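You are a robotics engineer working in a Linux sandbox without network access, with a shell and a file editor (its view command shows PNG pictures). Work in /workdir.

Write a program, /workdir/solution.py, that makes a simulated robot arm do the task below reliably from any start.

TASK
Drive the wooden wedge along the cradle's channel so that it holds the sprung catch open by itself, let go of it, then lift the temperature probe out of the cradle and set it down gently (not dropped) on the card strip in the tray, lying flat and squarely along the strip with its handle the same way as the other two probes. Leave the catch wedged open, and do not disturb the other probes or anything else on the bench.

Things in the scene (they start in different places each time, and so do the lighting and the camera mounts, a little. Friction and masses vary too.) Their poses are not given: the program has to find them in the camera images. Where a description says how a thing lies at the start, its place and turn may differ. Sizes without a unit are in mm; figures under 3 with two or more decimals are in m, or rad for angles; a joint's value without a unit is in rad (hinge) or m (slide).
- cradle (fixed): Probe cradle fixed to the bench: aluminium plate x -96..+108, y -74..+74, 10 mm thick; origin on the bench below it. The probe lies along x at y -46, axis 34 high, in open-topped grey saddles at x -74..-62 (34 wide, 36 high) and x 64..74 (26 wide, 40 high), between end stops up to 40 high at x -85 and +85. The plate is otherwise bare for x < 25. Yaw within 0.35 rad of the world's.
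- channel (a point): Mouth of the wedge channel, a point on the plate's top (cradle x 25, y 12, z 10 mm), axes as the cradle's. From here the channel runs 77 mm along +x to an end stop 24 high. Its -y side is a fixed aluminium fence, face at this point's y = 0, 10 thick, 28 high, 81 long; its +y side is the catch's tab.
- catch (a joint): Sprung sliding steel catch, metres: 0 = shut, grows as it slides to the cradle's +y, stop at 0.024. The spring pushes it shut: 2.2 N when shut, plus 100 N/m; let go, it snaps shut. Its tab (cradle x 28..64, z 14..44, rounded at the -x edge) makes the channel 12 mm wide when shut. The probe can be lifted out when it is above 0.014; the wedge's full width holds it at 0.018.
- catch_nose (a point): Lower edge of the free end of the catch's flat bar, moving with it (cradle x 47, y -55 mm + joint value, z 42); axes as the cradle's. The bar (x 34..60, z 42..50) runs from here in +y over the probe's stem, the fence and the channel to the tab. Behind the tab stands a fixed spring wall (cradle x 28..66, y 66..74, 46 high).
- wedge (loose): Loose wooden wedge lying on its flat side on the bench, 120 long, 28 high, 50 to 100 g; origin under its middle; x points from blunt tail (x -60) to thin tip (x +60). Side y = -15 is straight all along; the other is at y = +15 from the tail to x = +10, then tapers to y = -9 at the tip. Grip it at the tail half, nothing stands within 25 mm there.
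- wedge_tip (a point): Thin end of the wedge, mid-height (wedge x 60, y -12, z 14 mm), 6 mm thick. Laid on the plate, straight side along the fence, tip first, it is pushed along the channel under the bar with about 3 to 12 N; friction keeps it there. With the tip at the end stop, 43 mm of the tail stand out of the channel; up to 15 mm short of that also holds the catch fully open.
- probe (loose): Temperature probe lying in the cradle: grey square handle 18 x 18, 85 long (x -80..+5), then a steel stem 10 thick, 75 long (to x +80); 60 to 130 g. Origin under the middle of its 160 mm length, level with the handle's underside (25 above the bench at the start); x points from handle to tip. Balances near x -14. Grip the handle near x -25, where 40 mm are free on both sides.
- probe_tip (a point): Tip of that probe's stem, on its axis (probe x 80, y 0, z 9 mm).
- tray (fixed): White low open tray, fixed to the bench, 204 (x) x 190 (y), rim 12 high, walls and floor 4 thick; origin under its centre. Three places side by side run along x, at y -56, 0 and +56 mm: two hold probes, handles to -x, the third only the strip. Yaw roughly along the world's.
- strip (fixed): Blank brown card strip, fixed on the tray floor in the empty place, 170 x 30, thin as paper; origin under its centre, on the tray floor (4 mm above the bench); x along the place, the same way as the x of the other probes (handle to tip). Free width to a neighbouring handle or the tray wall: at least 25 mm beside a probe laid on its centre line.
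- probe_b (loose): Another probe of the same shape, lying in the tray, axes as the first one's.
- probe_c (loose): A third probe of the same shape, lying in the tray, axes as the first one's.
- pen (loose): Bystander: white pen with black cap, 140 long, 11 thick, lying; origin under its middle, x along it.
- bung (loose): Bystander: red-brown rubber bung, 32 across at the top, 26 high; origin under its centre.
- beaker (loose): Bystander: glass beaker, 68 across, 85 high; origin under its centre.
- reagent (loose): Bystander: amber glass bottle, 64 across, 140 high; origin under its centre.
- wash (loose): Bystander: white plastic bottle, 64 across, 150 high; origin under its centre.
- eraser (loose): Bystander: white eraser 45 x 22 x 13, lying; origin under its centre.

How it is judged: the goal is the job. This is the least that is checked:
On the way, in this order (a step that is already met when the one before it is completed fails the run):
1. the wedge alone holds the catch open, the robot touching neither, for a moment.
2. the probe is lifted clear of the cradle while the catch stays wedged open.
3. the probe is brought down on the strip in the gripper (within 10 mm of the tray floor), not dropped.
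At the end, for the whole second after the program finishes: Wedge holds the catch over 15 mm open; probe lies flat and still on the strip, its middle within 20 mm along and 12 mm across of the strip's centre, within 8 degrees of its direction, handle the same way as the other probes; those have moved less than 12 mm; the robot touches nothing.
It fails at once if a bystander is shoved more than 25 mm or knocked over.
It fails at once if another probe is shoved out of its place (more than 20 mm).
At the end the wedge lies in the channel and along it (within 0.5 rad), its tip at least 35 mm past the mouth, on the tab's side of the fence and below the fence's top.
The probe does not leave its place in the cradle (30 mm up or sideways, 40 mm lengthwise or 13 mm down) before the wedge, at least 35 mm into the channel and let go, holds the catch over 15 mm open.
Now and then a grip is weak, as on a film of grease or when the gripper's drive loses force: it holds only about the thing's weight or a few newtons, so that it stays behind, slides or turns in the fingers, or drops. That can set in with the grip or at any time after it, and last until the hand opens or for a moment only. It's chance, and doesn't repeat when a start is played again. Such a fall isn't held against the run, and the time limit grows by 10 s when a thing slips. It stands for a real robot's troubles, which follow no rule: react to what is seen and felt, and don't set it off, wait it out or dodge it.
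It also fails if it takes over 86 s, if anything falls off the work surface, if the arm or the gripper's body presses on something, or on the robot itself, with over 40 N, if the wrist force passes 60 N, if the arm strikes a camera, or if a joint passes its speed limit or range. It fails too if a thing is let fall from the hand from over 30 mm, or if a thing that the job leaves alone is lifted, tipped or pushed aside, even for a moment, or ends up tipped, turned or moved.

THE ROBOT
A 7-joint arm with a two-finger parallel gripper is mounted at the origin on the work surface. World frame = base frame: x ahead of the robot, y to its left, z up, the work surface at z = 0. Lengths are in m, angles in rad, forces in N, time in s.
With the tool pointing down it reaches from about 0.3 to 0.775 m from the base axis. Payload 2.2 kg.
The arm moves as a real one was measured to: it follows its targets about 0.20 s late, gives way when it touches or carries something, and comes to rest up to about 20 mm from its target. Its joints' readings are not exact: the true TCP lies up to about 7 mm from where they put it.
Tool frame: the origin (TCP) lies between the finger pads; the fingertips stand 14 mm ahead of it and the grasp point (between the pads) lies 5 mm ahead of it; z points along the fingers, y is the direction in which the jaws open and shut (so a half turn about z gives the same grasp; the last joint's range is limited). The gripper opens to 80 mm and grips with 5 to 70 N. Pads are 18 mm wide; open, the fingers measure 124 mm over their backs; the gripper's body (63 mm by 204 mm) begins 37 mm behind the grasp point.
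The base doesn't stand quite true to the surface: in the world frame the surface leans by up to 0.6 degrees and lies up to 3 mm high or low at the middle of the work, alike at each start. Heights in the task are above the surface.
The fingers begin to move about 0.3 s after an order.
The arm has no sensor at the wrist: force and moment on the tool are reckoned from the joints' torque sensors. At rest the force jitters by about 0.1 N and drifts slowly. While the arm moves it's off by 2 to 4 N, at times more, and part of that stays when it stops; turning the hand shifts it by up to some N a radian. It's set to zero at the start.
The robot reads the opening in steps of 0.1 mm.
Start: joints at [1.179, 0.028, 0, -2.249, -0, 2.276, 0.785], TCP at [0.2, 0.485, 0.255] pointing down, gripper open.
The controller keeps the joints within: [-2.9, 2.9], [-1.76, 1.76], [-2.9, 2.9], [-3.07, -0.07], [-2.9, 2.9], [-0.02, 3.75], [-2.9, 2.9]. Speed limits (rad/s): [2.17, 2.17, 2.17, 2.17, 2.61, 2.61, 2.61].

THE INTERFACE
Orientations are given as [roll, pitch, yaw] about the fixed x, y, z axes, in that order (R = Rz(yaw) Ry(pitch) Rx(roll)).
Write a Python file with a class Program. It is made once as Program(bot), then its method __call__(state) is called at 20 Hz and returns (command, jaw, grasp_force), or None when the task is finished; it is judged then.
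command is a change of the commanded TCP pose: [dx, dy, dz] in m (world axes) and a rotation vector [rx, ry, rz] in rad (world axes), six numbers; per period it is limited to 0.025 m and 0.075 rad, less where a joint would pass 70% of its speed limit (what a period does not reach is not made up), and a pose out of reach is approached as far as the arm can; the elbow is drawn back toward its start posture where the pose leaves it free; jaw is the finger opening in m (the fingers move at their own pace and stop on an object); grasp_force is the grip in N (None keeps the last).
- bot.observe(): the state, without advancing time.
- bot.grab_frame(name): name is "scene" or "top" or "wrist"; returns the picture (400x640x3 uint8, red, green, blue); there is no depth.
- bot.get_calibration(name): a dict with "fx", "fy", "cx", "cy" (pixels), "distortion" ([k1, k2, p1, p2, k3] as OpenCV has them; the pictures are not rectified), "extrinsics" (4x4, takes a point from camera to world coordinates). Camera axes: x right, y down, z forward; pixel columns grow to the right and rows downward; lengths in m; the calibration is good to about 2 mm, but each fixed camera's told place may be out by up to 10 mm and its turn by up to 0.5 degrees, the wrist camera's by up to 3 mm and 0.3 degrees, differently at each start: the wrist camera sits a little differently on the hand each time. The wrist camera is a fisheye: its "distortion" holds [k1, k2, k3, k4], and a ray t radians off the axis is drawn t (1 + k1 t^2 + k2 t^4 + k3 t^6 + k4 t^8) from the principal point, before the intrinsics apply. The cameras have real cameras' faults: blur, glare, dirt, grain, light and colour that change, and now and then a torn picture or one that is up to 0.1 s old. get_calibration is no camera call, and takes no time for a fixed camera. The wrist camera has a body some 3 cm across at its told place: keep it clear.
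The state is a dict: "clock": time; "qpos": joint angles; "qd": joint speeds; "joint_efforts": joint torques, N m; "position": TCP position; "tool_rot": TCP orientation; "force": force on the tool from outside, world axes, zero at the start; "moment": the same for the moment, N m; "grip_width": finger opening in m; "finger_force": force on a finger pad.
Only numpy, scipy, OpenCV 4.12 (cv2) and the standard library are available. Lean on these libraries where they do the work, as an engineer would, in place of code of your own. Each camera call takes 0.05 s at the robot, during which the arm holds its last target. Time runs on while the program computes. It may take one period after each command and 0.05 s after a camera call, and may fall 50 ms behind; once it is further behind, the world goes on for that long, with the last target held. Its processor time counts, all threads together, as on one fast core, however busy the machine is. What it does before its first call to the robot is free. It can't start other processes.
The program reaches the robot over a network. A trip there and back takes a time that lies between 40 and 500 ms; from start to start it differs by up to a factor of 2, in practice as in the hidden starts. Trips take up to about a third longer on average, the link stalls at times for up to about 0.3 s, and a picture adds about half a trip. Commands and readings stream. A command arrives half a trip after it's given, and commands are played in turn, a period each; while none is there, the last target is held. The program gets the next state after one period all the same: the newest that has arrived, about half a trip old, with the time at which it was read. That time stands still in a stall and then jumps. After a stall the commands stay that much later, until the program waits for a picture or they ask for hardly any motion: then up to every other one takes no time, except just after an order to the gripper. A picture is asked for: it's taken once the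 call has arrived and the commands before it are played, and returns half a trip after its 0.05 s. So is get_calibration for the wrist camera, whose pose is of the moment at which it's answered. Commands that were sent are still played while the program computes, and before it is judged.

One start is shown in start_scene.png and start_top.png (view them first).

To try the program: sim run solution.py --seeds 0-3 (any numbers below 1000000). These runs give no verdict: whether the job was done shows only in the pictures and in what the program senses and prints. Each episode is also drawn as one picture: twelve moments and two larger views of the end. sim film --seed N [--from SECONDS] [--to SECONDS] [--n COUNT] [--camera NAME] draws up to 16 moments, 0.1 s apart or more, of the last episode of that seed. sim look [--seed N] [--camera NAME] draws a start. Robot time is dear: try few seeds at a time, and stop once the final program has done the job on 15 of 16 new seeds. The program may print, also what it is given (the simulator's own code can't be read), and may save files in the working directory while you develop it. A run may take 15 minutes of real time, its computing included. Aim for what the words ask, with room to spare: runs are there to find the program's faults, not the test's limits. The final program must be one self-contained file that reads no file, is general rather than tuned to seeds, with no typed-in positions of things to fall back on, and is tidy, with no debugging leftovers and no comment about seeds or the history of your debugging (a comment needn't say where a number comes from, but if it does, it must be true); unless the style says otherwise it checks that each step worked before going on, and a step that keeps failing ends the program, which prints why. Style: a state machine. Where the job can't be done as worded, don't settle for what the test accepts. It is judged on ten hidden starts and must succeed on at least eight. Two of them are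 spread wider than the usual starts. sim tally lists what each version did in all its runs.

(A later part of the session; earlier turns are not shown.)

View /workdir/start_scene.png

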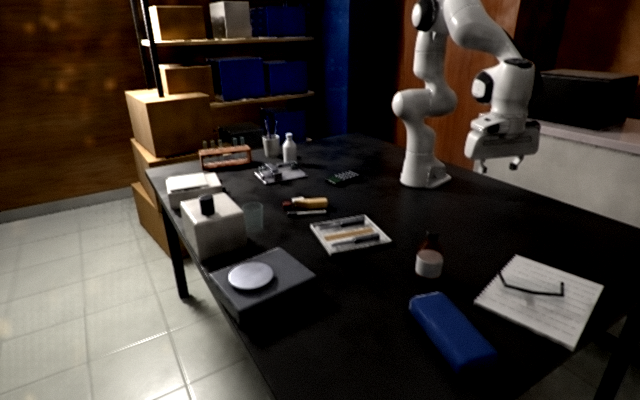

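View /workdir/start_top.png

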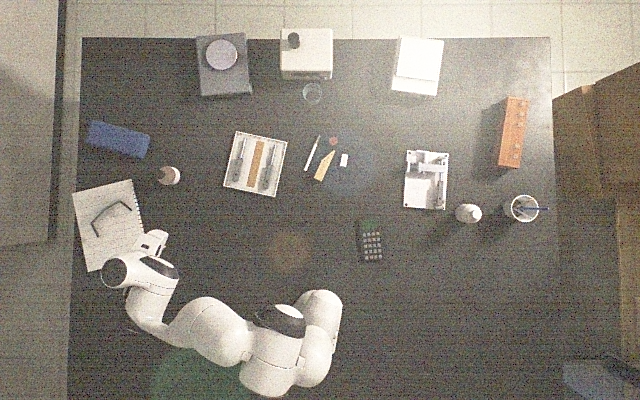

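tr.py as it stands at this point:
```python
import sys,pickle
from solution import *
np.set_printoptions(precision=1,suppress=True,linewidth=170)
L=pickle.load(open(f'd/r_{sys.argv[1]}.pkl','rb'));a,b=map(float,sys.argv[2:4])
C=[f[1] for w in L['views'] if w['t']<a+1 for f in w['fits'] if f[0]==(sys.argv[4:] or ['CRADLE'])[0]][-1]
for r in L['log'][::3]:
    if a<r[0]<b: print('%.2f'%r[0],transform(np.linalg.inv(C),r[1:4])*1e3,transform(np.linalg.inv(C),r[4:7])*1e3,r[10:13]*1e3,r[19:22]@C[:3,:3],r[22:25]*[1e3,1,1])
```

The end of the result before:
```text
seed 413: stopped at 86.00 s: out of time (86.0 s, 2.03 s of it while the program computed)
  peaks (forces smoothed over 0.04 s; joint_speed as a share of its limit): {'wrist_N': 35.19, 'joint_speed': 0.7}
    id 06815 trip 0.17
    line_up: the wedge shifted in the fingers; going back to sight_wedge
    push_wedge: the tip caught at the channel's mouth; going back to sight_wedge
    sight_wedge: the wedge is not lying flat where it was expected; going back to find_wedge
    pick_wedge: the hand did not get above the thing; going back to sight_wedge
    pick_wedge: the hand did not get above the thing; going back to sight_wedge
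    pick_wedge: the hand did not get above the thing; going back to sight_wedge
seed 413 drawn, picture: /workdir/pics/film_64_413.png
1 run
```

```bash
cd /workdir && cat show.py | head -40; python3 show.py 06815 lower_wedge line_up sight_wedge; python3 tr.py 06815 22 44 | head -120
```

View /workdir/m.png

```text
import sys,pickle,solution as S
from solution import *
from dbg import *
from plot import plot
np.set_printoptions(precision=1,suppress=True,linewidth=170)
ims=[];sel=[a for a in sys.argv[1:] if not a[0].isdigit()]
for id in [a for a in sys.argv[1:] if a[0].isdigit()]:
  L=pickle.load(open(f'd/r_{id}.pkl','rb'));last={};print(id)
  for w in L['views']:
    v=View(*w['args']);b={}
    for n,T,s,o in w['fits']:
        if n not in b or s>b[n][1]: b[n]=(T,s,o)
    for n in b: last[n]=b[n][0]
    if sel and w['state'] not in sel: continue
    for n,(T,s,o) in b.items():
        ref,rn=np.eye(4),'world'
        if n in('WEDGE','PROBE') and np.linalg.norm(difference(T,v.tool)[:3])<.06: ref,rn=v.tool@DOWN,'hand'
        elif n not in('CRADLE','TRAY'):
            for k in('CRADLE','TRAY'):
                if k in last and np.linalg.norm(difference(T,last[k])[:3])<.1: ref,rn=last[k],k
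        print('%5.1f %-13s %-7s %.2f %-7s'%(w['t'],w['state'],n,s,rn),difference(relative(ref,T),np.eye(4))*1e3)
    im=draw(v,[(getattr(S,n),T,[(getattr(S,a),c) for a,c in o]) for n,(T,s,o) in b.items()],1);cv2.putText(im,'%s %s %.1f'%(id,w['state'],w['t']),(200,390),0,.6,(0,255,255),2);ims.append(im)
cv2.imwrite('m.png',tile(ims,3))
A=np.array(L['log'])
plot(A[:,0],[('z',np.clip(A[:,[3,6]]*1e3,0,80)),('err',np.clip(A[:,7:10]*1e3,-8,8)),('rot err',np.clip(A[:,10:13]*1e3,-30,30)),('bias',A[:,13:19]*LEVER*1e3),('F,push',A[:,[19,20,21,24]]),('w,ff',np.c_[A[:,22]*1e3,A[:,23]])],'m2.png',W=1900,H=190)
06815
  9.9 sight_wedge   WEDGE   1.00 world   [502.2  60.7   0.8   0.   -0.  -94.2]
 22.6 lower_wedge   WEDGE   0.93 hand    [ 36.9   1.8 -36.8   6.9 382.   32.5]
 22.6 lower_wedge   CRADLE  0.79 world   [ 519.3  373.2    1.4   -1.3   -3.4 -310.2]
 27.6 line_up       WEDGE   0.49 hand    [ 42.2  -0.2 -32.3   9.2 383.6  44. ]
 28.3 line_up       WEDGE   0.52 hand    [ 42.    0.1 -32.3   8.8 371.3  41.2]
 33.7 sight_wedge   WEDGE   0.98 CRADLE  [-80.6  30.2   9.    0.8   3.4 -21.6]
 49.0 sight_wedge   WEDGE   0.48 CRADLE  [  -70.6    60.2    10.3    -5.      1.8 -2820.1]
 55.2 sight_wedge   WEDGE   0.70 world   [466.9 482.4   2.1   0.    0.  -48.1]
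 64.0 sight_wedge   WEDGE   0.68 world   [467.1 494.1   1.7   0.3  -0.  -60.9]
 73.0 sight_wedge   WEDGE   0.69 world   [467.4 492.6   1.6  -0.1  -0.2 -96.1]
 82.1 sight_wedge   WEDGE   0.76 world   [467.7 492.7   1.7  -0.1  -0.2 -94.3]
22.04 [-129.2   30.5   88.4] [-128.8   31.1  124.9] [-2.3  9.9 -4.2] [ 0.3  1.5 -0.1] [29.8 63.9  0. ]
22.19 [-129.1   30.8   89.3] [-128.8   31.1  124.9] [-3.8 10.2 -4.5] [ 0.1  0.7 -1.2] [29.8 63.9  0. ]
22.34 [-129.    30.8   90.8] [-128.8   31.1  124.6] [-7.   6.  -3.9] [-0.1  0.2 -2.9] [29.8 63.9  0. ]
22.84 [-128.8   30.7   91.3] [-128.9   31.   119.5] [-7.9  4.5 -4.5] [ 0.1  0.8 -3. ] [29.8 63.9  0. ]
22.98 [-128.9   30.7   91.4] [-129.    31.   109.1] [-8.   5.2 -7.3] [-0.9  0.4 -2.7] [29.8 63.9  0. ]
23.16 [-129.6   31.5   88.9] [-129.3   30.9   94.8] [-9.2 -3.2 -8.9] [-1.4  1.4 -2.7] [29.8 63.9  0. ]
23.31 [-129.7   32.2   84.4] [-129.5   30.8   78.6] [-8.7 -6.9 -8.6] [ 0.2  1.3 -1.5] [29.8 63.9  0. ]
23.45 [-129.6   31.5   73.7] [-129.8   30.7   62.8] [-6.5 -7.  -7.1] [ 0.1 -0.1 -0. ] [29.8 63.9  0. ]
23.58 [-130.    30.7   60.1] [-130.    30.6   49.6] [-4.6 -6.8 -6.5] [ 1.1 -0.8 -0.4] [29.8 63.9  0. ]
23.74 [-130.5   30.2   42.8] [-130.1   30.5   40.9] [-2.8 -6.  -6.5] [ 0.5  0.8 -1.5] [29.8 63.9  0. ]
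23.89 [-130.    32.1   30.4] [-130.2   30.5   37.8] [-7.6 -1.  -5.6] [-1.7 -3.1 16. ] [29.6 64.7  0. ]
24.05 [-128.    36.    30.6] [-130.2   30.5   37.8] [-14.6   3.   -1.7] [-2.3 -0.4 13.1] [29.6 64.7  0. ]
24.20 [-127.3   37.3   30.5] [-130.2   30.5   37.8] [-17.8   3.3   0.7] [-2.4 -0.8 17.2] [29.6 64.7  0. ]
24.35 [-127.2   37.3   30.6] [-130.2   30.5   37.8] [-19.    2.3   1.3] [-2.3  0.1 15.9] [29.6 64.7  0. ]
24.50 [-127.4   37.3   30.5] [-130.2   30.5   37.8] [-17.7   4.4   0.1] [-1.  -0.2 13.6] [29.6 64.7  0. ]
24.65 [-127.5   37.3   30.4] [-130.2   30.5   37.8] [-15.1   8.1  -1.8] [-0.2  0.8 11.3] [29.6 64.7  0. ]
24.79 [-127.6   37.2   30.2] [-130.2   30.5   37.8] [-13.7   9.5  -3. ] [-1.1  1.6 13.7] [29.6 64.7  0. ]
24.95 [-127.5   37.2   30.3] [-130.2   30.5   37.8] [-14.8   7.6  -3.4] [-1.6  1.5 13.9] [29.6 64.7  0. ]
25.09 [-127.5   37.1   30.3] [-130.2   30.5   37.8] [-14.7   6.7  -4.5] [-1.1  1.9 13.6] [29.6 64.7  0. ]
25.25 [-127.5   37.    30.2] [-130.2   30.5   37.2] [-14.1   6.4  -6. ] [-0.6  2.7 13.4] [29.6 64.7  0. ]
25.41 [-127.6   36.9   30.2] [-130.2   30.5   35.4] [-13.2   6.5  -7.3] [ 0.2  3.4 13.3] [29.6 64.8  0. ]
25.56 [-131.1   32.6   24.2] [-130.2   30.5   33.6] [-3.5 -6.2 -1.2] [-1.7 -0.2  2.4] [29.9 10.   0. ]
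25.70 [-132.6   31.1   21.8] [-130.2   30.5   31.8] [-0.7 -8.6  1.3] [-1.  -1.   9.6] [30.1 10.   0. ]
25.85 [-132.6   31.1   21.8] [-130.2   30.5   30. ] [ 0.5 -6.1  1.1] [-0.7 -0.3 10.8] [30.1 10.   0. ]
26.00 [-132.6   31.1   21.7] [-130.2   30.5   28.2] [ 1.3 -4.   1.1] [-1.8 -1.4 12.7] [30.1 10.   0. ]
26.15 [-132.7   31.    21.7] [-130.2   30.5   26.4] [ 2.  -2.6  0.9] [-2.  -1.7 14.5] [30.1 10.   0. ]
26.29 [-132.7   31.1   21.6] [-130.2   30.5   24.6] [ 2.2 -1.5  1.1] [-3.2 -2.6 16.7] [30.1 10.   0. ]
26.45 [-132.6   31.1   21.5] [-130.2   30.5   22.8] [ 2.2 -0.6  1.9] [-4.  -2.8 17.9] [30.1 10.   0. ]
26.60 [-132.6   31.1   21.3] [-130.2   30.5   21. ] [ 2.1 -0.1  2.5] [-4.3 -3.3 17.2] [30.1 10.   0. ]
26.76 [-132.5   31.2   21.1] [-130.2   30.5   21.1] [1.5 0.1 3.1] [-4.7 -3.7 18.3] [30.1 10.   0. ]
26.90 [-132.5   31.3   20.8] [-130.2   30.5   21.1] [ 0.5 -0.2  3.2] [-4.7 -3.4 17.9] [30.1 10.   0. ]
27.02 [-132.4   31.3   20.4] [-130.2   30.5   21.1] [-0.8 -0.7  3.1] [-4.1 -3.7 18.4] [30.1 10.   0. ]
27.20 [-132.3   31.4   20.2] [-130.2   30.5   21.1] [-2.4 -1.5  2.9] [-5.4 -4.7 18.7] [30.1 10.   0. ]
27.88 [-132.2   31.7   20.3] [-130.2   30.5   21.1] [-3.4 -1.8  1. ] [-4.5 -3.8 18. ] [29.6 64.9  0. ]
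28.02 [-132.1   31.7   20.3] [-130.2   30.5   21.1] [-3.1 -1.2  0.1] [-4.5 -3.8 18.1] [29.6 64.9  0. ]
28.63 [-132.1   31.7   20.3] [-130.2   30.5   21.1] [-3.2 -1.3 -0. ] [-3.9 -2.9 18.4] [29.6 64.9  0. ]
28.80 [-132.1   31.7   20.3] [-130.2   30.5   21.1] [-3.1 -1.2 -0.2] [-4.3 -3.5 18.4] [29.6 64.9  0. ]
28.93 [-132.1   31.8   20.3] [-130.2   30.5   21.1] [-3.  -0.9 -0.8] [-4.4 -4.1 18.7] [29.6 64.9  0. ]
29.09 [-132.    27.6   17.3] [-130.2   30.5   21.1] [ 8.8 -7.7  3.6] [-3.  -4.8  8.6] [39.6  3.2  0. ]
29.24 [-132.1   23.8   17.3] [-130.2   30.5   21.1] [ 16.9 -12.6   6.9] [-5.9 -9.3 18.9] [47.5  9.2  0. ]
29.38 [-132.2   23.4   17.2] [-130.2   30.5   21.5] [ 15.5 -11.7   6.4] [-5.7 -8.2 20. ] [47.9 10.4  0. ]
29.54 [-132.2   23.2   16.8] [-130.2   30.5   27.7] [ 5.1 -8.3  3.7] [-5.6 -8.  21.3] [47.9 10.2  0. ]
29.69 [-132.2   23.1   16.7] [-130.2   30.5   39.2] [ 0.7 -6.8  2.8] [-6.6 -8.4 20.2] [47.9 10.2  0. ]
29.85 [-132.2   23.2   16.9] [-130.1   30.5   52.2] [ 0.7 -6.6  2.3] [-4.9 -7.1 15.8] [47.9  8.   0. ]
29.99 [-132.2   23.1   17.2] [-130.1   30.5   62.3] [ 3.5 -5.5 -1.5] [-1.4 -5.3  8.4] [48.   4.6  0. ]
30.15 [-132.    22.9   18.3] [-130.1   30.5   66.1] [ 11.   -3.6 -11. ] [ 0.5  0.6 -0.6] [48.   0.2  0. ]
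30.30 [-130.2   22.7   21.5] [-130.1   30.5   70.2] [12.7 -2.8 -6. ] [ 0.4 -0.3 -2.4] [48.  0.  0.]
30.45 [-128.9   24.    28.2] [-130.    30.5   81.7] [10.7 -2.6  1.1] [1.6 0.5 0.2] [48.  0.  0.]
30.59 [-128.3   26.    33.1] [-130.    30.5   98.4] [ 9.1 -1.3  3.1] [-0.3 -0.9 -2.7] [48.  0.  0.]
30.74 [-127.7   27.1   38.6] [-129.9   30.5  116.8] [14.3  2.6 -6.9] [ 0.6  0.  -2. ] [48.  0.  0.]
30.89 [-127.3   29.3   49.5] [-129.8   30.4  133.5] [16.6  6.  -9.9] [-1.9  0.2  0.3] [48.  0.  0.]
31.03 [-126.3   31.4   65.2] [-129.8   30.4  145. ] [15.3  8.9 -6.6] [ 1.   0.8 -0.4] [48.  0.  0.]
31.19 [-125.8   32.4   85.5] [-129.8   30.4  149.1] [12.2  9.6 -1.2] [-0.   1.  -1.4] [48.  0.  0.]
31.33 [-125.9   32.3  101.6] [-128.8   30.5  148. ] [8.7 5.9 1.1] [-0.2  0.5 -1. ] [48.  0.  0.]
31.50 [-126.3   31.   114.1] [-126.1   30.8  145.2] [4.8 3.8 5.6] [-0.5 -0.2 -0.8] [48.  0.  0.]
31.65 [-126.6   29.5  117.1] [-122.5   31.2  141.4] [17.6 35.3  7.4] [-0.5  1.  -1.5] [48.  0.  0.]
31.80 [-126.9   27.5  113.3] [-119.1   31.5  137.9] [30.7 57.2  9.8] [ 0.3 -0.8  0.1] [48.  0.  0.]
31.94 [-124.7   25.9  108.6] [-117.    31.8  135.6] [38.3 63.8 12.7] [-0.8 -0.1 -1.3] [48.  0.  0.]
32.09 [-119.7   24.1  106.2] [-116.5   31.8  135.1] [41.2 64.8 14.5] [-0.3  0.8  0.5] [48.  0.  0.]
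32.25 [-114.    22.3  107.2] [-116.5   31.8  135.1] [37.6 61.5 12.5] [-3.1  1.2 -1.2] [48.  0.  0.]
32.39 [-110.6   21.9  108.8] [-116.5   31.8  135.1] [17.4 17.6  4.3] [ 1.3  1.4 -1. ] [48.  0.  0.]
32.54 [-110.9   23.1  108.9] [-116.5   31.8  135.1] [ 7.6  2.6 -2.2] [-0.5 -0.7 -1.2] [48.  0.  0.]
32.69 [-113.7   24.7  108.1] [-116.5   31.8  135.1] [ 1.6 -4.5 -7.4] [-0.2  0.3 -0.3] [48.  0.  0.]
32.83 [-115.    25.5  107.8] [-116.5   31.8  135.1] [-0.4 -6.8 -7.7] [-0.1  0.6 -1.4] [48.  0.  0.]
33.00 [-116.7   26.6  107.9] [-116.5   31.8  135.1] [ -1.7  -7.6 -10.6] [ 0.9 -1.6 -1.1] [48.  0.  0.]
33.14 [-117.8   27.6  108.1] [-116.5   31.8  135.1] [ -2.9  -7.9 -12.7] [ 0.8  0.  -1.2] [48.  0.  0.]
33.28 [-117.7   28.1  108.2] [-116.5   31.8  135.1] [ -3.5  -7.4 -12.6] [-0.  -0.4 -2.1] [48.  0.  0.]
33.87 [-117.1   30.7  108. ] [-117.    31.7  135.2] [-3.5 -3.8 -5.2] [ 0.8 -0.4 -0.5] [48.  0.  0.]
34.02 [-117.1   30.8  107.9] [-118.7   31.5  135.7] [-3.3 -3.9 -5.1] [ 1.2 -0.9 -0.2] [48.  0.  0.]
34.16 [-117.9   31.1  107.9] [-121.2   31.2  136.5] [-3.8 -5.3 -8.6] [ 1.1  0.7 -1.4] [48.  0.  0.]
34.31 [-117.9   32.6  107.7] [-124.7   30.7  137.5] [ -7.1  -1.3 -15.7] [-1.1 -0.1 -1. ] [42.6  0.   0. ]
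34.47 [-118.7   34.   105.8] [-128.9   30.1  138.8] [-10.3   4.  -18.3] [ 2.8 -2.5 -1.7] [27.3  0.   0. ]
34.61 [-120.6   35.5  103.6] [-133.6   29.5  140.2] [-11.8   7.2 -21.1] [ 0.1  0.  -1.1] [13.2  0.   0. ]
34.77 [-123.9   36.5  101.8] [-138.6   28.8  141.6] [-13.3   9.  -23.3] [-1.   1.7 -1.1] [0.8 0.  0. ]
34.90 [-126.9   36.9  102.2] [-143.7   28.2  143.1] [-15.6   9.8 -23.9] [ 0.5 -0.2 -1.7] [0.4 0.  0. ]
35.08 [-132.4   36.7  104.1] [-148.6   27.5  144.6] [-19.2   9.9 -23.2] [-1.  -0.6 -3.3] [0.4 0.  0. ]
35.22 [-137.4   35.8  105.6] [-153.2   26.9  145.9] [-21.9   8.7 -22.3] [ 2.2 -1.7 -1.9] [0.4 0.  0. ]
35.37 [-142.9   34.5  107.2] [-157.1   26.3  147.1] [-24.2   7.1 -21.2] [ 1.4 -0.4 -0.3] [0.4 0.  0. ]
35.52 [-148.1   32.7  108.8] [-160.3   25.9  148.1] [-26.3   5.3 -20.2] [-0.9 -1.  -1.7] [0.4 0.  0. ]
35.67 [-151.4   31.3  110.2] [-162.6   25.6  148.7] [-26.5   5.6 -20.2] [-1.1  0.5 -1. ] [0.4 0.  0. ]
35.82 [-155.5   30.6  111.9] [-163.8   25.4  149.1] [-27.6   5.  -18.5] [-1.5 -0.1  0.2] [0.4 0.  0. ]
35.98 [-159.4   28.5  113.6] [-164.1   25.4  148.2] [-17.7  -5.6  -8. ] [-1.3 -2.  -1.1] [0.4 0.  0. ]
36.12 [-160.7   27.3  115.7] [-164.1   25.4  135. ] [ -1.8 -30.1  86.2] [-0.  -1.6 -1.1] [0.4 0.  0. ]
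36.27 [-161.3   26.2  116.6] [-164.2   25.4  110.9] [ -3.7 -17.6  33.2] [-1.2 -1.5 -2. ] [0.4 0.  0. ]
36.42 [-161.9   25.7  116. ] [-164.3   25.5   85. ] [-4.7 -9.4 14.5] [-0.6  0.4 -1.4] [0.4 0.  0. ]
36.57 [-161.6   26.1  107.8] [-164.4   25.5   67.3] [-14.7   5.9   9.6] [-0.4 -1.4  0.5] [0.4 0.  0. ]
36.72 [-163.6   23.5   86. ] [-164.4   25.5   63.6] [-15.3   6.   14.2] [-1.8  0.2 -1.6] [0.4 0.  0. ]
36.86 [-165.9   21.6   61.2] [-164.4   25.5   63.6] [-14.8   1.3  18.9] [-1.8 -0.1 -2.3] [0.4 0.  0. ]
37.02 [-167.2   21.4   37.4] [-164.4   25.5   63.6] [-12.   -4.2  14.4] [-2.1 -2.2 -4.8] [0.4 0.  0. ]
37.14 [-166.4   22.3   30.2] [-164.4   25.5   63.6] [-8.4 -8.7 11.7] [-1.1 -2.5  0.3] [0.4 0.  0. ]
37.31 [-164.4   24.7   30.4] [-164.4   25.5   63.6] [-9.8 -1.9  2.7] [-0.2 -2.1  1.7] [0.4 0.1 0. ]
37.47 [-164.1   25.    30.7] [-164.4   25.5   63.6] [-10.   -0.   -0.8] [-0.9 -1.8  0.3] [0.4 0.1 0. ]
37.62 [-163.7   24.9   30.7] [-164.4   25.5   63.6] [-10.3  -1.2   3.2] [-1.  -2.4  0.1] [0.4 0.1 0. ]
37.77 [-163.4   24.7   30.7] [-164.4   25.5   62.2] [-10.7  -2.6   7.5] [-1.4 -2.6  0.6] [0.4 0.1 0. ]
37.91 [-163.5   24.9   30.8] [-164.4   25.5   55.5] [-11.1  -3.5  10.3] [-0.9 -2.7  0. ] [0.4 0.  0. ]
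38.08 [-164.3   25.3   31. ] [-164.4   25.5   46.7] [-11.7  -4.6  12.5] [-0.1 -1.9 -0.6] [0.4 0.  0. ]
38.23 [-165.2   25.3   30.2] [-164.5   25.5   40. ] [-8.4 -2.9 10.2] [ 0.3 -1.1 -0.3] [0.4 0.  0. ]
38.37 [-165.4   25.6   26.5] [-164.5   25.5   38.6] [-0.2  6.1 -3.9] [-1.7 -1.   0.7] [0.4 0.2 0. ]
38.51 [-166.1   26.2   19. ] [-164.5   25.5   38.6] [  0.1  10.7 -12.1] [-2.3  0.5 -1.1] [0.4 0.3 0. ]
38.66 [-166.1   26.3   17.2] [-164.5   25.5   38.6] [ -2.6  14.9 -15.2] [-2.6 -6.1  8.2] [0.4 5.2 0. ]
38.81 [-165.9   26.2   17.3] [-164.5   25.5   38.6] [-3.7 12.1 -7.3] [-3.8 -6.4  8.6] [0.4 4.6 0. ]
38.98 [-165.8   26.2   17.3] [-164.5   25.5   38.6] [-4.7  9.8 -1.2] [-2.7 -6.2  8.9] [0.4 4.6 0. ]
39.12 [-165.8   26.2   17.3] [-164.5   25.5   38.6] [-5.1  8.2  2.4] [-3.2 -6.8 10.3] [0.4 4.7 0. ]
39.27 [-165.8   26.2   17.3] [-164.5   25.5   38.6] [-5.2  6.8  5.2] [-4.  -5.7  8.9] [0.4 4.3 0. ]
39.41 [-165.8   26.1   17.3] [-164.5   25.5   38.6] [-4.9  6.6  5.1] [-3.7 -5.4  8.5] [0.4 4.1 0. ]
39.58 [-165.8   26.1   17.3] [-164.5   25.5   38.6] [-4.3  6.8  3.7] [-3.  -4.3  7.5] [0.4 3.8 0. ]
39.72 [-165.9   26.1   17.3] [-164.3   25.5   38.6] [-3.3  8.4 -2. ] [-2.6 -3.3  6.2] [0.4 3.7 0.1]
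39.87 [-165.9   26.1   17.3] [-163.1   25.4   38.6] [-2.2  9.  -5.5] [-2.2 -3.4  6.1] [0.4 3.7 0.4]
40.02 [-165.8   26.1   17.3] [-161.4   25.4   38.6] [-1.5  6.8 -2.6] [-2.3 -3.5  6.1] [0.4 3.7 0.6]
40.17 [-165.7   26.1   17.3] [-159.4   25.3   38.6] [-0.7  3.3  2.8] [-2.2 -2.3  7.7] [0.4 3.7 0.8]
40.33 [-165.6   26.1   17.3] [-157.2   25.3   38.6] [0.6 1.3 3.1] [-2.6 -3.5  7.4] [0.4 3.8 1. ]
40.48 [-165.5   26.1   17.4] [-154.7   25.2   38.6] [ 2.6  1.9 -7.9] [-4.2  0.4  5.1] [0.4 3.1 1.4]
40.62 [-165.3   26.1   17.5] [-152.    25.1   38.6] [  4.1   0.4 -13.6] [-6.1  1.2  4.9] [0.4 2.4 2. ]
40.77 [-163.    25.4   17.5] [-149.2   25.    38.6] [  6.    0.5 -15.5] [-4.5 -0.1  3. ] [0.4 1.9 2.7]
40.92 [-157.4   23.6   17.6] [-146.2   24.9   38.6] [ 8.  -0.2 -8.1] [-4.7  0.2  0.2] [0.4 1.5 3. ]
41.04 [-153.    22.2   17.6] [-143.1   24.8   38.6] [ 8.3 -2.4  3.7] [-3.3 -0.5  0.6] [0.4 1.3 3. ]
41.23 [-147.2   20.6   17.7] [-139.8   24.7   38.6] [ 9.4 -1.3  8.7] [-4.8  0.2  1.1] [0.4 1.3 3.1]
41.36 [-143.3   19.9   17.7] [-136.4   24.6   38.6] [10.2  1.9  5.7] [-2.8 -1.4  2.6] [0.4 1.2 3.1]
41.52 [-139.3   19.9   17.6] [-132.8   24.5   38.6] [11.1  4.9 -0.1] [-3.4 -2.8  2.9] [0.4 0.7 3.1]
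41.67 [-136.9   21.3   17.4] [-129.2   24.4   38.6] [13.5  0.8 -3.7] [-3.1 -1.2  3.2] [0.4 1.1 3.1]
```

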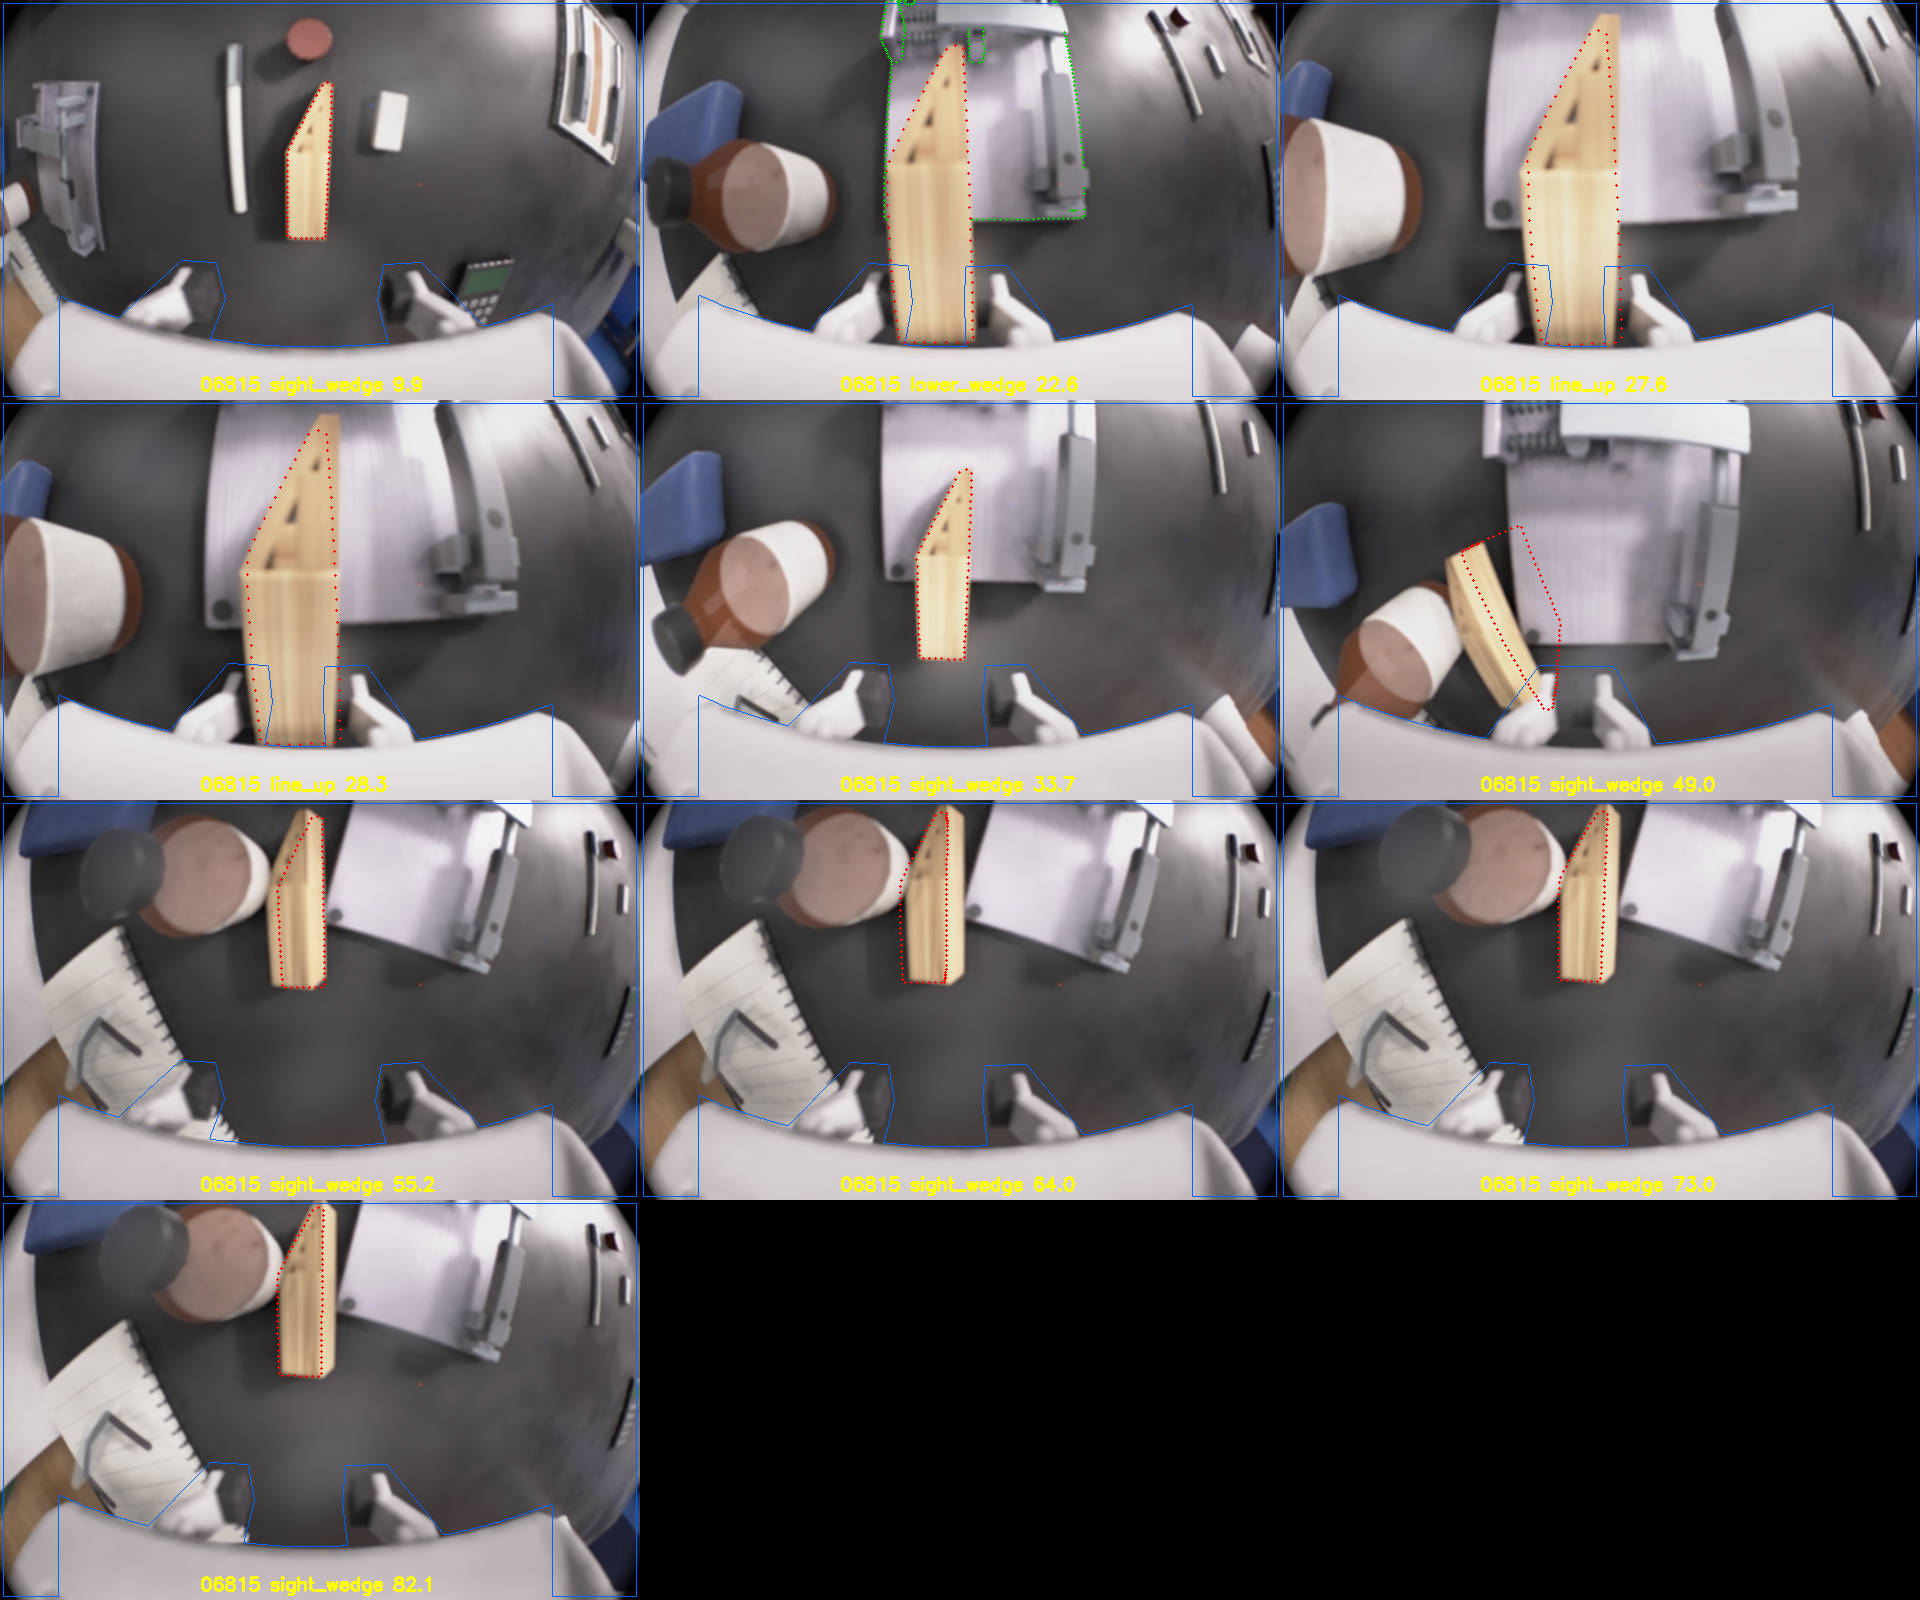

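```bash
cd /workdir && cat tr.py; python3 - <<'E'
import pickle,numpy as np
np.set_printoptions(precision=1,suppress=True,linewidth=200)
A=np.array(pickle.load(open('d/r_06815.pkl','rb'))['log'])
for r in A[::5]:
    if r[0]<24: print('%.2f'%r[0],r[1:4]*1e3,r[4:7]*1e3,r[7:13]*1e3,r[13:19]*1e3)
E
```

```text
import sys,pickle
from solution import *
np.set_printoptions(precision=1,suppress=True,linewidth=170)
L=pickle.load(open(f'd/r_{sys.argv[1]}.pkl','rb'));a,b=map(float,sys.argv[2:4])
C=[f[1] for w in L['views'] if w['t']<a+1 for f in w['fits'] if f[0]==(sys.argv[4:] or ['CRADLE'])[0]][-1]
for r in L['log'][::3]:
    if a<r[0]<b: print('%.2f'%r[0],transform(np.linalg.inv(C),r[1:4])*1e3,transform(np.linalg.inv(C),r[4:7])*1e3,r[10:13]*1e3,r[19:22]@C[:3,:3],r[22:25]*[1e3,1,1])
0.38 [199.5 483.  251.4] [200.  482.2 251.5] [ 0. -0.  0.  0. -0. -0.] [0. 0. 0. 0. 0. 0.]
0.63 [199.5 483.  251.4] [215.8 453.9 254.3] [ 0.   0.   0.   0.1 -0.  -0.1] [-0. -0. -0.  0.  0. -0.]
0.88 [205.3 475.3 248.2] [251.7 389.8 260.8] [-1.1 -0.4  4.   1.7 -0.7  5.1] [-0.  0.  0.  0. -0.  0.]
1.12 [235.2 436.3 250.5] [301.6 300.8 269.7] [-7.4 -3.7  6.   8.7 -1.6  6.8] [-0.  -0.   0.1  0.  -0.   0.1]
1.38 [285.3 359.1 260.2] [357.  201.8 279.7] [-12.7  -6.5   4.4  15.4  -5.9  -2.4] [-0.  -0.   0.1  0.1 -0.   0.1]
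1.62 [338.6 259.4 271.7] [408.7 109.4 289. ] [-10.9  -5.2   2.7  13.7 -11.5 -15.3] [-0.  -0.   0.1  0.1 -0.   0. ]
1.88 [387.2 155.6 282.9] [448.   39.3 296. ] [ -3.6  -1.2   1.6   2.3  -8.3 -17.7] [-0.1 -0.   0.1  0.1 -0.1 -0. ]
2.13 [421.8  71.7 290.2] [468.2   3.3 299.7] [  6.    3.6   2.2 -13.1   2.5  -2.6] [-0.1 -0.   0.1  0.1 -0.1 -0.1]
2.38 [450.   18.8 297.7] [470.   0. 300.] [ 7.2  4.  -0.  -2.   3.3  0.2] [ 0.   0.1  0.1 -0.   0.  -0.1]
2.62 [464.3   1.8 296.3] [470.   0. 300.] [ 3.5  2.2  3.3  4.5 -8.4  5.2] [ 0.6  0.5  0.5  0.4 -0.8  0.6]
2.88 [467.    2.2 295.2] [470.   0. 300.] [  2.   -0.4   4.6   4.9 -10.1   5.8] [ 1.2  0.7  1.5  1.7 -3.4  2.4]
3.80 [467.9   2.2 297.8] [471.3   6.2 298.1] [ 2.4 -0.1  1.6  2.2 -3.1 -2.1] [ 2.   0.3  2.5  2.8 -5.6  2.8]
4.05 [468.    2.8 297.7] [478.7  42.6 287.1] [ 2.6 -0.1  1.5  1.5 -3.  -2.1] [ 2.3  0.3  2.7  3.1 -6.1  2.4]
4.30 [470.5  20.  294.7] [491.5 105.  268.2] [ 3.4 -0.9 -0.5 -1.5  0.4 -5.6] [ 2.4  0.3  2.8  3.1 -6.1  2.3]
4.55 [478.6  65.9 282.8] [507.2 181.9 245. ] [ 4.6 -1.7 -2.2  1.5  8.  -6.2] [ 2.4  0.3  2.7  3.1 -6.1  2.3]
4.80 [490.6 131.9 264.2] [522.9 258.8 221.8] [ 5.9 -2.4 -3.4  1.4  6.  -7.7] [ 2.4  0.3  2.7  3.2 -6.1  2.2]
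5.06 [505.4 210.7 241.5] [535.7 321.3 202.9] [ 7.1 -2.9 -4.3  1.   6.9 -8.3] [ 2.5  0.3  2.7  3.2 -6.   2.2]
5.30 [519.6 280.3 219.3] [543.1 357.7 191.9] [ 7.2 -2.6 -3.3  1.9  6.  -8. ] [ 2.5  0.2  2.7  3.2 -6.   2.1]
5.55 [532.5 334.  200.2] [544.4 363.9 190. ] [ 5.5 -1.5 -0.7  4.8  4.9 -7.2] [ 2.6  0.2  2.6  3.3 -5.8  1.9]
5.81 [542.1 359.8 189. ] [544.4 363.9 190. ] [ 1.5  0.2  2.2  8.9  5.7 -9.2] [ 3.   0.1  2.8  4.4 -5.   0.8]
6.04 [546.  362.4 188. ] [544.4 363.9 190. ] [ -1.7   0.8   2.2   9.7   5.5 -10.8] [ 2.7  0.4  3.7  7.7 -3.2 -2.8]
6.65 [546.1 363.8 189.3] [543.5 360.3 190. ] [-1.8 -0.3  0.8  1.6  2.2 -3.7] [ 2.   0.4  4.   9.3 -1.8 -5.2]
6.90 [546.3 363.8 189.4] [534.1 322.5 190. ] [-1.8  0.   0.6  0.   1.9 -1.9] [ 1.7  0.4  4.2  9.6 -1.4 -5.8]
7.16 [545.5 351.1 188. ] [516.8 253.3 190. ] [-4.   1.   2.  -0.6  2.9  1.4] [ 1.7  0.4  4.2  9.6 -1.4 -5.8]
7.39 [540.1 306.9 186.7] [496.7 172.6 190. ] [-9.3  2.4  3.3  0.9 -0.4  3.8] [ 1.7  0.4  4.2  9.6 -1.4 -5.8]
7.65 [529.8 268.7 189.1] [479.4 103.4 190. ] [-12.5 -13.2   0.9  -0.2  -1.9  16.7] [ 1.6  0.4  4.2  9.6 -1.4 -5.7]
7.91 [514.9 191.2 187.1] [469.9  65.6 190. ] [-16.8 -13.1   2.9   2.4  -7.5  19.8] [ 1.6  0.4  4.2  9.6 -1.4 -5.5]
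8.16 [494.8 110.9 189.2] [469.1  62.  181.9] [-13.5  -0.1   0.8   0.5  -9.9  21.7] [ 1.5  0.3  4.3  9.6 -1.7 -4.9]
8.41 [477.   67.2 191.2] [469.1  62.  148.8] [-5.3  5.5 -1.2 -4.5 -6.6 15.4] [ 1.2  0.4  4.2  9.5 -2.3 -3.3]
8.65 [470.1  61.8 188.4] [469.1  62.  135. ] [-0.6  2.1 -9.  -6.9  0.3  8.2] [ 1.1  0.5  4.1  9.1 -2.4 -2.8]
8.88 [467.1  62.3 165.4] [469.1  62.  135. ] [  2.    0.1 -14.   -7.1   4.7   5.6] [ 1.2  0.6  3.6  8.3 -2.  -2.1]
9.15 [465.5  62.8 136.4] [469.1  62.  135. ] [ 3.5 -0.8 -0.  -0.7 -1.9  2.7] [ 2.2  0.4  3.   7.3 -1.7 -0.9]
9.40 [466.7  64.1 134.4] [469.1  62.  135. ] [ 2.4 -2.1  0.6 -0.5 -0.1  0.2] [ 3.4 -0.1  3.3  7.3 -2.5 -0.5]
10.33 [470.4  64.  136.3] [466.6  62.5 124.9] [-1.3 -1.9 -1.3 -2.4 -1.8  0.2] [ 3.3 -0.8  3.   6.6 -2.8 -0.5]
10.56 [471.3  64.  135.5] [458.9  64.   92.6] [-2.3 -2.  -0.7 -2.4 11.4 -0.7] [ 3.1 -1.   2.9  6.4 -2.7 -0.5]
10.83 [469.3  62.5 115.3] [451.9  65.3  63.3] [-5.1  0.4 -0.9  9.5 28.8 -1. ] [ 3.  -1.   2.9  6.5 -2.  -0.5]
11.08 [457.4  59.7  82.9] [450.5  65.6  57.4] [-0.9  4.8 -0.3  6.1  9.   6.3] [ 2.9 -0.9  2.8  6.9 -1.3 -0.4]
11.33 [446.3  69.7  58.1] [450.5  65.6  57.4] [  4.5  -4.2   0.8  -2.8 -26.2 -12.7] [ 3.3 -1.1  2.8  6.5 -3.  -1.4]
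11.58 [449.5  68.5  58.2] [450.5  65.6  57.4] [  1.3  -2.9   0.6  -3.4 -14.5  -1.2] [  4.4  -2.3   3.2   6.  -12.2  -3.8]
11.83 [452.2  64.7  59.7] [450.5  65.6  57.4] [-1.7  0.9 -2.  -2.5  1.2  4. ] [  4.1  -2.5   2.8   4.8 -13.7  -3. ]
12.08 [452.   65.3  59.3] [450.5  65.6  49.7] [-1.5  0.3 -1.8 -3.1  5.5  4.2] [  3.5  -2.4   2.1   3.7 -12.3  -1.6]
12.30 [451.4  65.4  57.9] [450.5  65.6  33.3] [-0.9  0.2 -0.9 -1.5  4.2  3.1] [  3.2  -2.3   1.8   3.3 -11.2  -0.8]
12.57 [449.3  66.2  47.4] [450.5  65.6  22.8] [ 1.1 -0.6 -0.  -6.8  1.8 11.7] [  3.3  -2.4   1.8   2.7 -10.9   0. ]
12.83 [448.8  65.5  31. ] [450.5  65.6  22.4] [ 1.7  0.1 -0.  -2.6 -0.7  4.8] [  3.6  -2.4   1.8   1.6 -10.9   1.9]
13.07 [449.9  65.1  24.2] [450.5  65.6  22.4] [ 0.6  0.6  0.   0.9 -2.4  1. ] [  4.   -2.2   1.8   1.7 -11.5   2.6]
13.33 [451.7  65.5  24.4] [450.5  65.6  22.4] [-1.2  0.1 -1.6  1.1  0.2 -0.9] [  3.7  -2.1   1.4   2.1 -11.6   2.5]
13.58 [451.9  65.7  24.4] [450.5  65.6  22.4] [-1.4 -0.1 -1.8 -1.   3.1 -2.4] [  3.3  -2.2   0.8   2.  -11.    1.9]
13.82 [451.1  65.5  22.9] [450.5  65.6  22.4] [-0.7  0.1 -0.4 -0.6  3.2 -2.6] [ 3.  -2.2  0.4  1.7 -9.8  0.9]
14.07 [450.8  65.2  22.3] [450.5  65.6  22.4] [-0.3  0.4  0.2 -0.   2.  -1. ] [ 3.  -2.2  0.4  1.6 -9.   0.2]
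14.32 [450.4  64.9  21.8] [450.5  65.6  22.4] [ 0.1  0.7  0.6  1.3 -0.2  0.6] [ 3.  -2.2  0.4  1.9 -8.8  0.3]
14.57 [450.2  65.4  21.7] [450.5  65.6  22.4] [ 0.2  0.2  0.7  1.3 -0.6  0.7] [ 3.  -2.2  0.4  2.5 -9.   0.6]
14.82 [450.3  65.4  21.7] [450.4  65.4  22.4] [ 0.2 -0.   0.8 -0.  -0.3  0.5] [ 3.  -2.2  0.7  2.6 -9.2  0.8]
15.07 [450.3  65.3  21.7] [450.4  65.4  31.8] [ 0.2  0.1  0.8 -0.2 -0.1 -0.1] [ 3.1 -2.2  0.9  2.5 -9.2  0.8]
15.32 [450.5  64.4  22. ] [450.4  65.4  51.9] [-0.1  1.   0.6  3.  -0.5  0.3] [ 3.1 -2.1  1.   2.6 -9.2  0.8]
15.57 [453.8  63.8  32.1] [450.4  65.4  54.4] [-3.4  1.6  0.9  6.9 -1.2  0.7] [ 2.8 -1.9  1.1  3.4 -9.4  0.9]
15.82 [455.   66.6  50.2] [450.4  65.4  54.4] [-4.5 -1.2  0.  -1.4  5.   0.1] [ 1.7 -1.9  1.3  4.4 -9.1  1. ]
16.07 [450.3  66.2  52.8] [450.4  65.4  54.4] [ 0.2 -0.8  0.8 -4.   2.7 -0.2] [ 1.2 -2.3  1.4  3.  -7.5  1. ]
16.63 [449.1  63.8  52.1] [450.4  65.4  63.5] [ 1.3  1.6  2.2  2.1 -7.2  1.2] [ 1.6 -2.1  2.   2.9 -8.7  1.2]
16.90 [449.9  63.1  53.1] [450.4  65.4 110.5] [ 0.6  2.2  1.3  4.  -5.4  1.7] [ 1.7 -1.9  2.3  3.1 -9.5  1.3]
17.15 [455.4  59.8  73.4] [450.4  65.4 165.8] [-5.   5.6  0.  22.  -0.5  5.3] [ 1.7 -1.8  2.3  3.3 -9.6  1.4]
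17.39 [460.9  58.3 117.5] [450.4  65.4 190. ] [-10.5   7.1   0.   37.3  13.5   8.1] [ 1.6 -1.8  2.3  3.9 -9.4  1.5]
17.64 [455.4  60.5 141.7] [448.2  84.  190. ] [-4.9  4.9 18.5 32.1 10.5  5.5] [ 1.4 -1.5  2.4  5.7 -8.8  1.8]
17.90 [450.2  68.  147.4] [442.  136.3 190. ] [ 0.1 -1.6 37.2 15.7  3.   2.5] [ 1.3 -1.4  2.7  7.1 -8.3  2. ]
18.12 [444.8  90.4 144.9] [433.1 211.9 190. ] [  2.7   0.   44.2  -1.6 -12.9   0.6] [ 1.3 -1.4  2.7  7.2 -8.4  2. ]
18.40 [435.  154.9 143.7] [423.1 295.8 190. ] [  4.7   0.4  46.2 -14.9 -25.2 -11.2] [ 1.3 -1.4  2.7  7.1 -8.5  2. ]
18.64 [426.9 219.5 144.2] [414.2 371.4 190. ] [  5.3   0.5  45.8 -14.8 -34.3  -8.5] [ 1.4 -1.4  2.8  7.  -8.7  1.9]
18.90 [415.2 320.4 150.9] [408.  423.7 190. ] [  5.    0.5  39.1 -22.  -34.6  -5.8] [ 1.4 -1.4  2.8  6.9 -8.9  1.9]
19.12 [404.5 387.3 149.1] [405.8 442.3 190. ] [  7.7   0.8  40.9  -1.2 -20.9 -12.2] [ 1.4 -1.4  2.8  6.8 -9.2  1.8]
19.38 [399.2 429.7 147.1] [405.8 442.3 170. ] [  6.6  12.7  22.9  18.8  -1.6 -16.6] [ 1.7 -1.2  3.1  7.7 -9.6  0.8]
19.64 [403.1 437.9 141.3] [405.8 442.3 150. ] [ 2.7  4.5  8.7 19.7  0.4 -2.7] [ 2.  -0.8  3.4  9.2 -9.6  0.1]
19.90 [404.8 435.8 114.2] [405.8 442.3 150. ] [ 1.   6.6 35.8 17.9 -1.5  5. ] [ 2.2 -0.4  3.9 11.4 -9.7  0.6]
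20.14 [406.2 433.8 104.5] [405.8 442.3 150. ] [-0.4  8.5 45.5 27.9 -0.8  6.3] [  2.3   0.9   5.1  18.1 -10.5   2.1]
20.38 [405.4 435.6 106.6] [405.8 442.3 150. ] [ 0.4  6.8 43.4 33.3  7.7  5.8] [ 2.2  2.3  6.6 29.8 -8.4  4.3]
20.64 [404.9 437.  108.1] [405.8 442.3 150. ] [ 0.9  5.4 41.9 29.5  4.9  6.5] [ 2.6  3.7  8.  41.2 -6.1  6.6]
20.89 [405.9 438.5 109.7] [405.8 442.3 133.3] [-0.1  3.8 23.6 18.9  2.5  5.1] [ 2.7  4.9  9.2 48.3 -5.   8.3]
21.15 [408.  442.3 106.3] [405.8 442.3 125.8] [-2.2  0.1 19.5 -8.6  2.7 -2.7] [ 2.5  5.3  9.8 49.3 -4.7  8.7]
21.39 [406.3 441.8  90.9] [405.8 442.3 125.8] [ -0.5   0.5  34.9 -16.3  -6.2  -3.2] [ 2.2  5.3 10.8 45.8 -5.1  7.8]
21.65 [406.1 441.1  89.3] [405.8 442.3 125.8] [-0.4  1.3 36.5 -6.7  2.4 -2.8] [ 1.9  5.8 12.1 42.3 -5.8  6.9]
21.89 [405.1 441.7  88.8] [405.8 442.3 125.8] [ 0.6  0.7 37.1 -2.1  8.3 -3.9] [ 2.1  6.1 13.6 40.9 -3.7  5.7]
22.08 [405.3 441.9  89.6] [405.8 442.3 125.8] [ 0.4  0.4 36.3 -2.6 10.1 -4.3] [ 2.2  6.2 14.7 40.3 -0.9  4.5]
22.74 [405.6 442.   92. ] [405.7 442.3 124.5] [ 0.1  0.4 32.5 -7.6  4.7 -3.5] [ 2.3  6.3 15.  38.3  2.   3. ]
22.98 [405.6 442.   92.3] [405.5 442.3 110. ] [-0.1  0.3 17.7 -8.   5.2 -7.3] [ 2.3  6.4 15.  35.9  3.4  1.4]
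23.26 [405.2 443.7  87.6] [405.2 442.2  85. ] [-0.  -1.5  0.  -9.6 -6.5 -9.6] [ 2.3  6.4 15.  34.8  3.3  0.4]
23.50 [405.1 442.6  69.8] [404.8 442.1  58.9] [-0.1 -0.4  0.  -5.8 -6.9 -6.7] [ 2.3  6.3 15.  34.4  2.9 -0.1]
23.74 [404.1 441.9  43.7] [404.6 442.1  41.8] [ 0.5  0.2  0.  -2.8 -6.  -6.5] [ 2.3  6.3 15.  34.2  2.5 -0.4]
```

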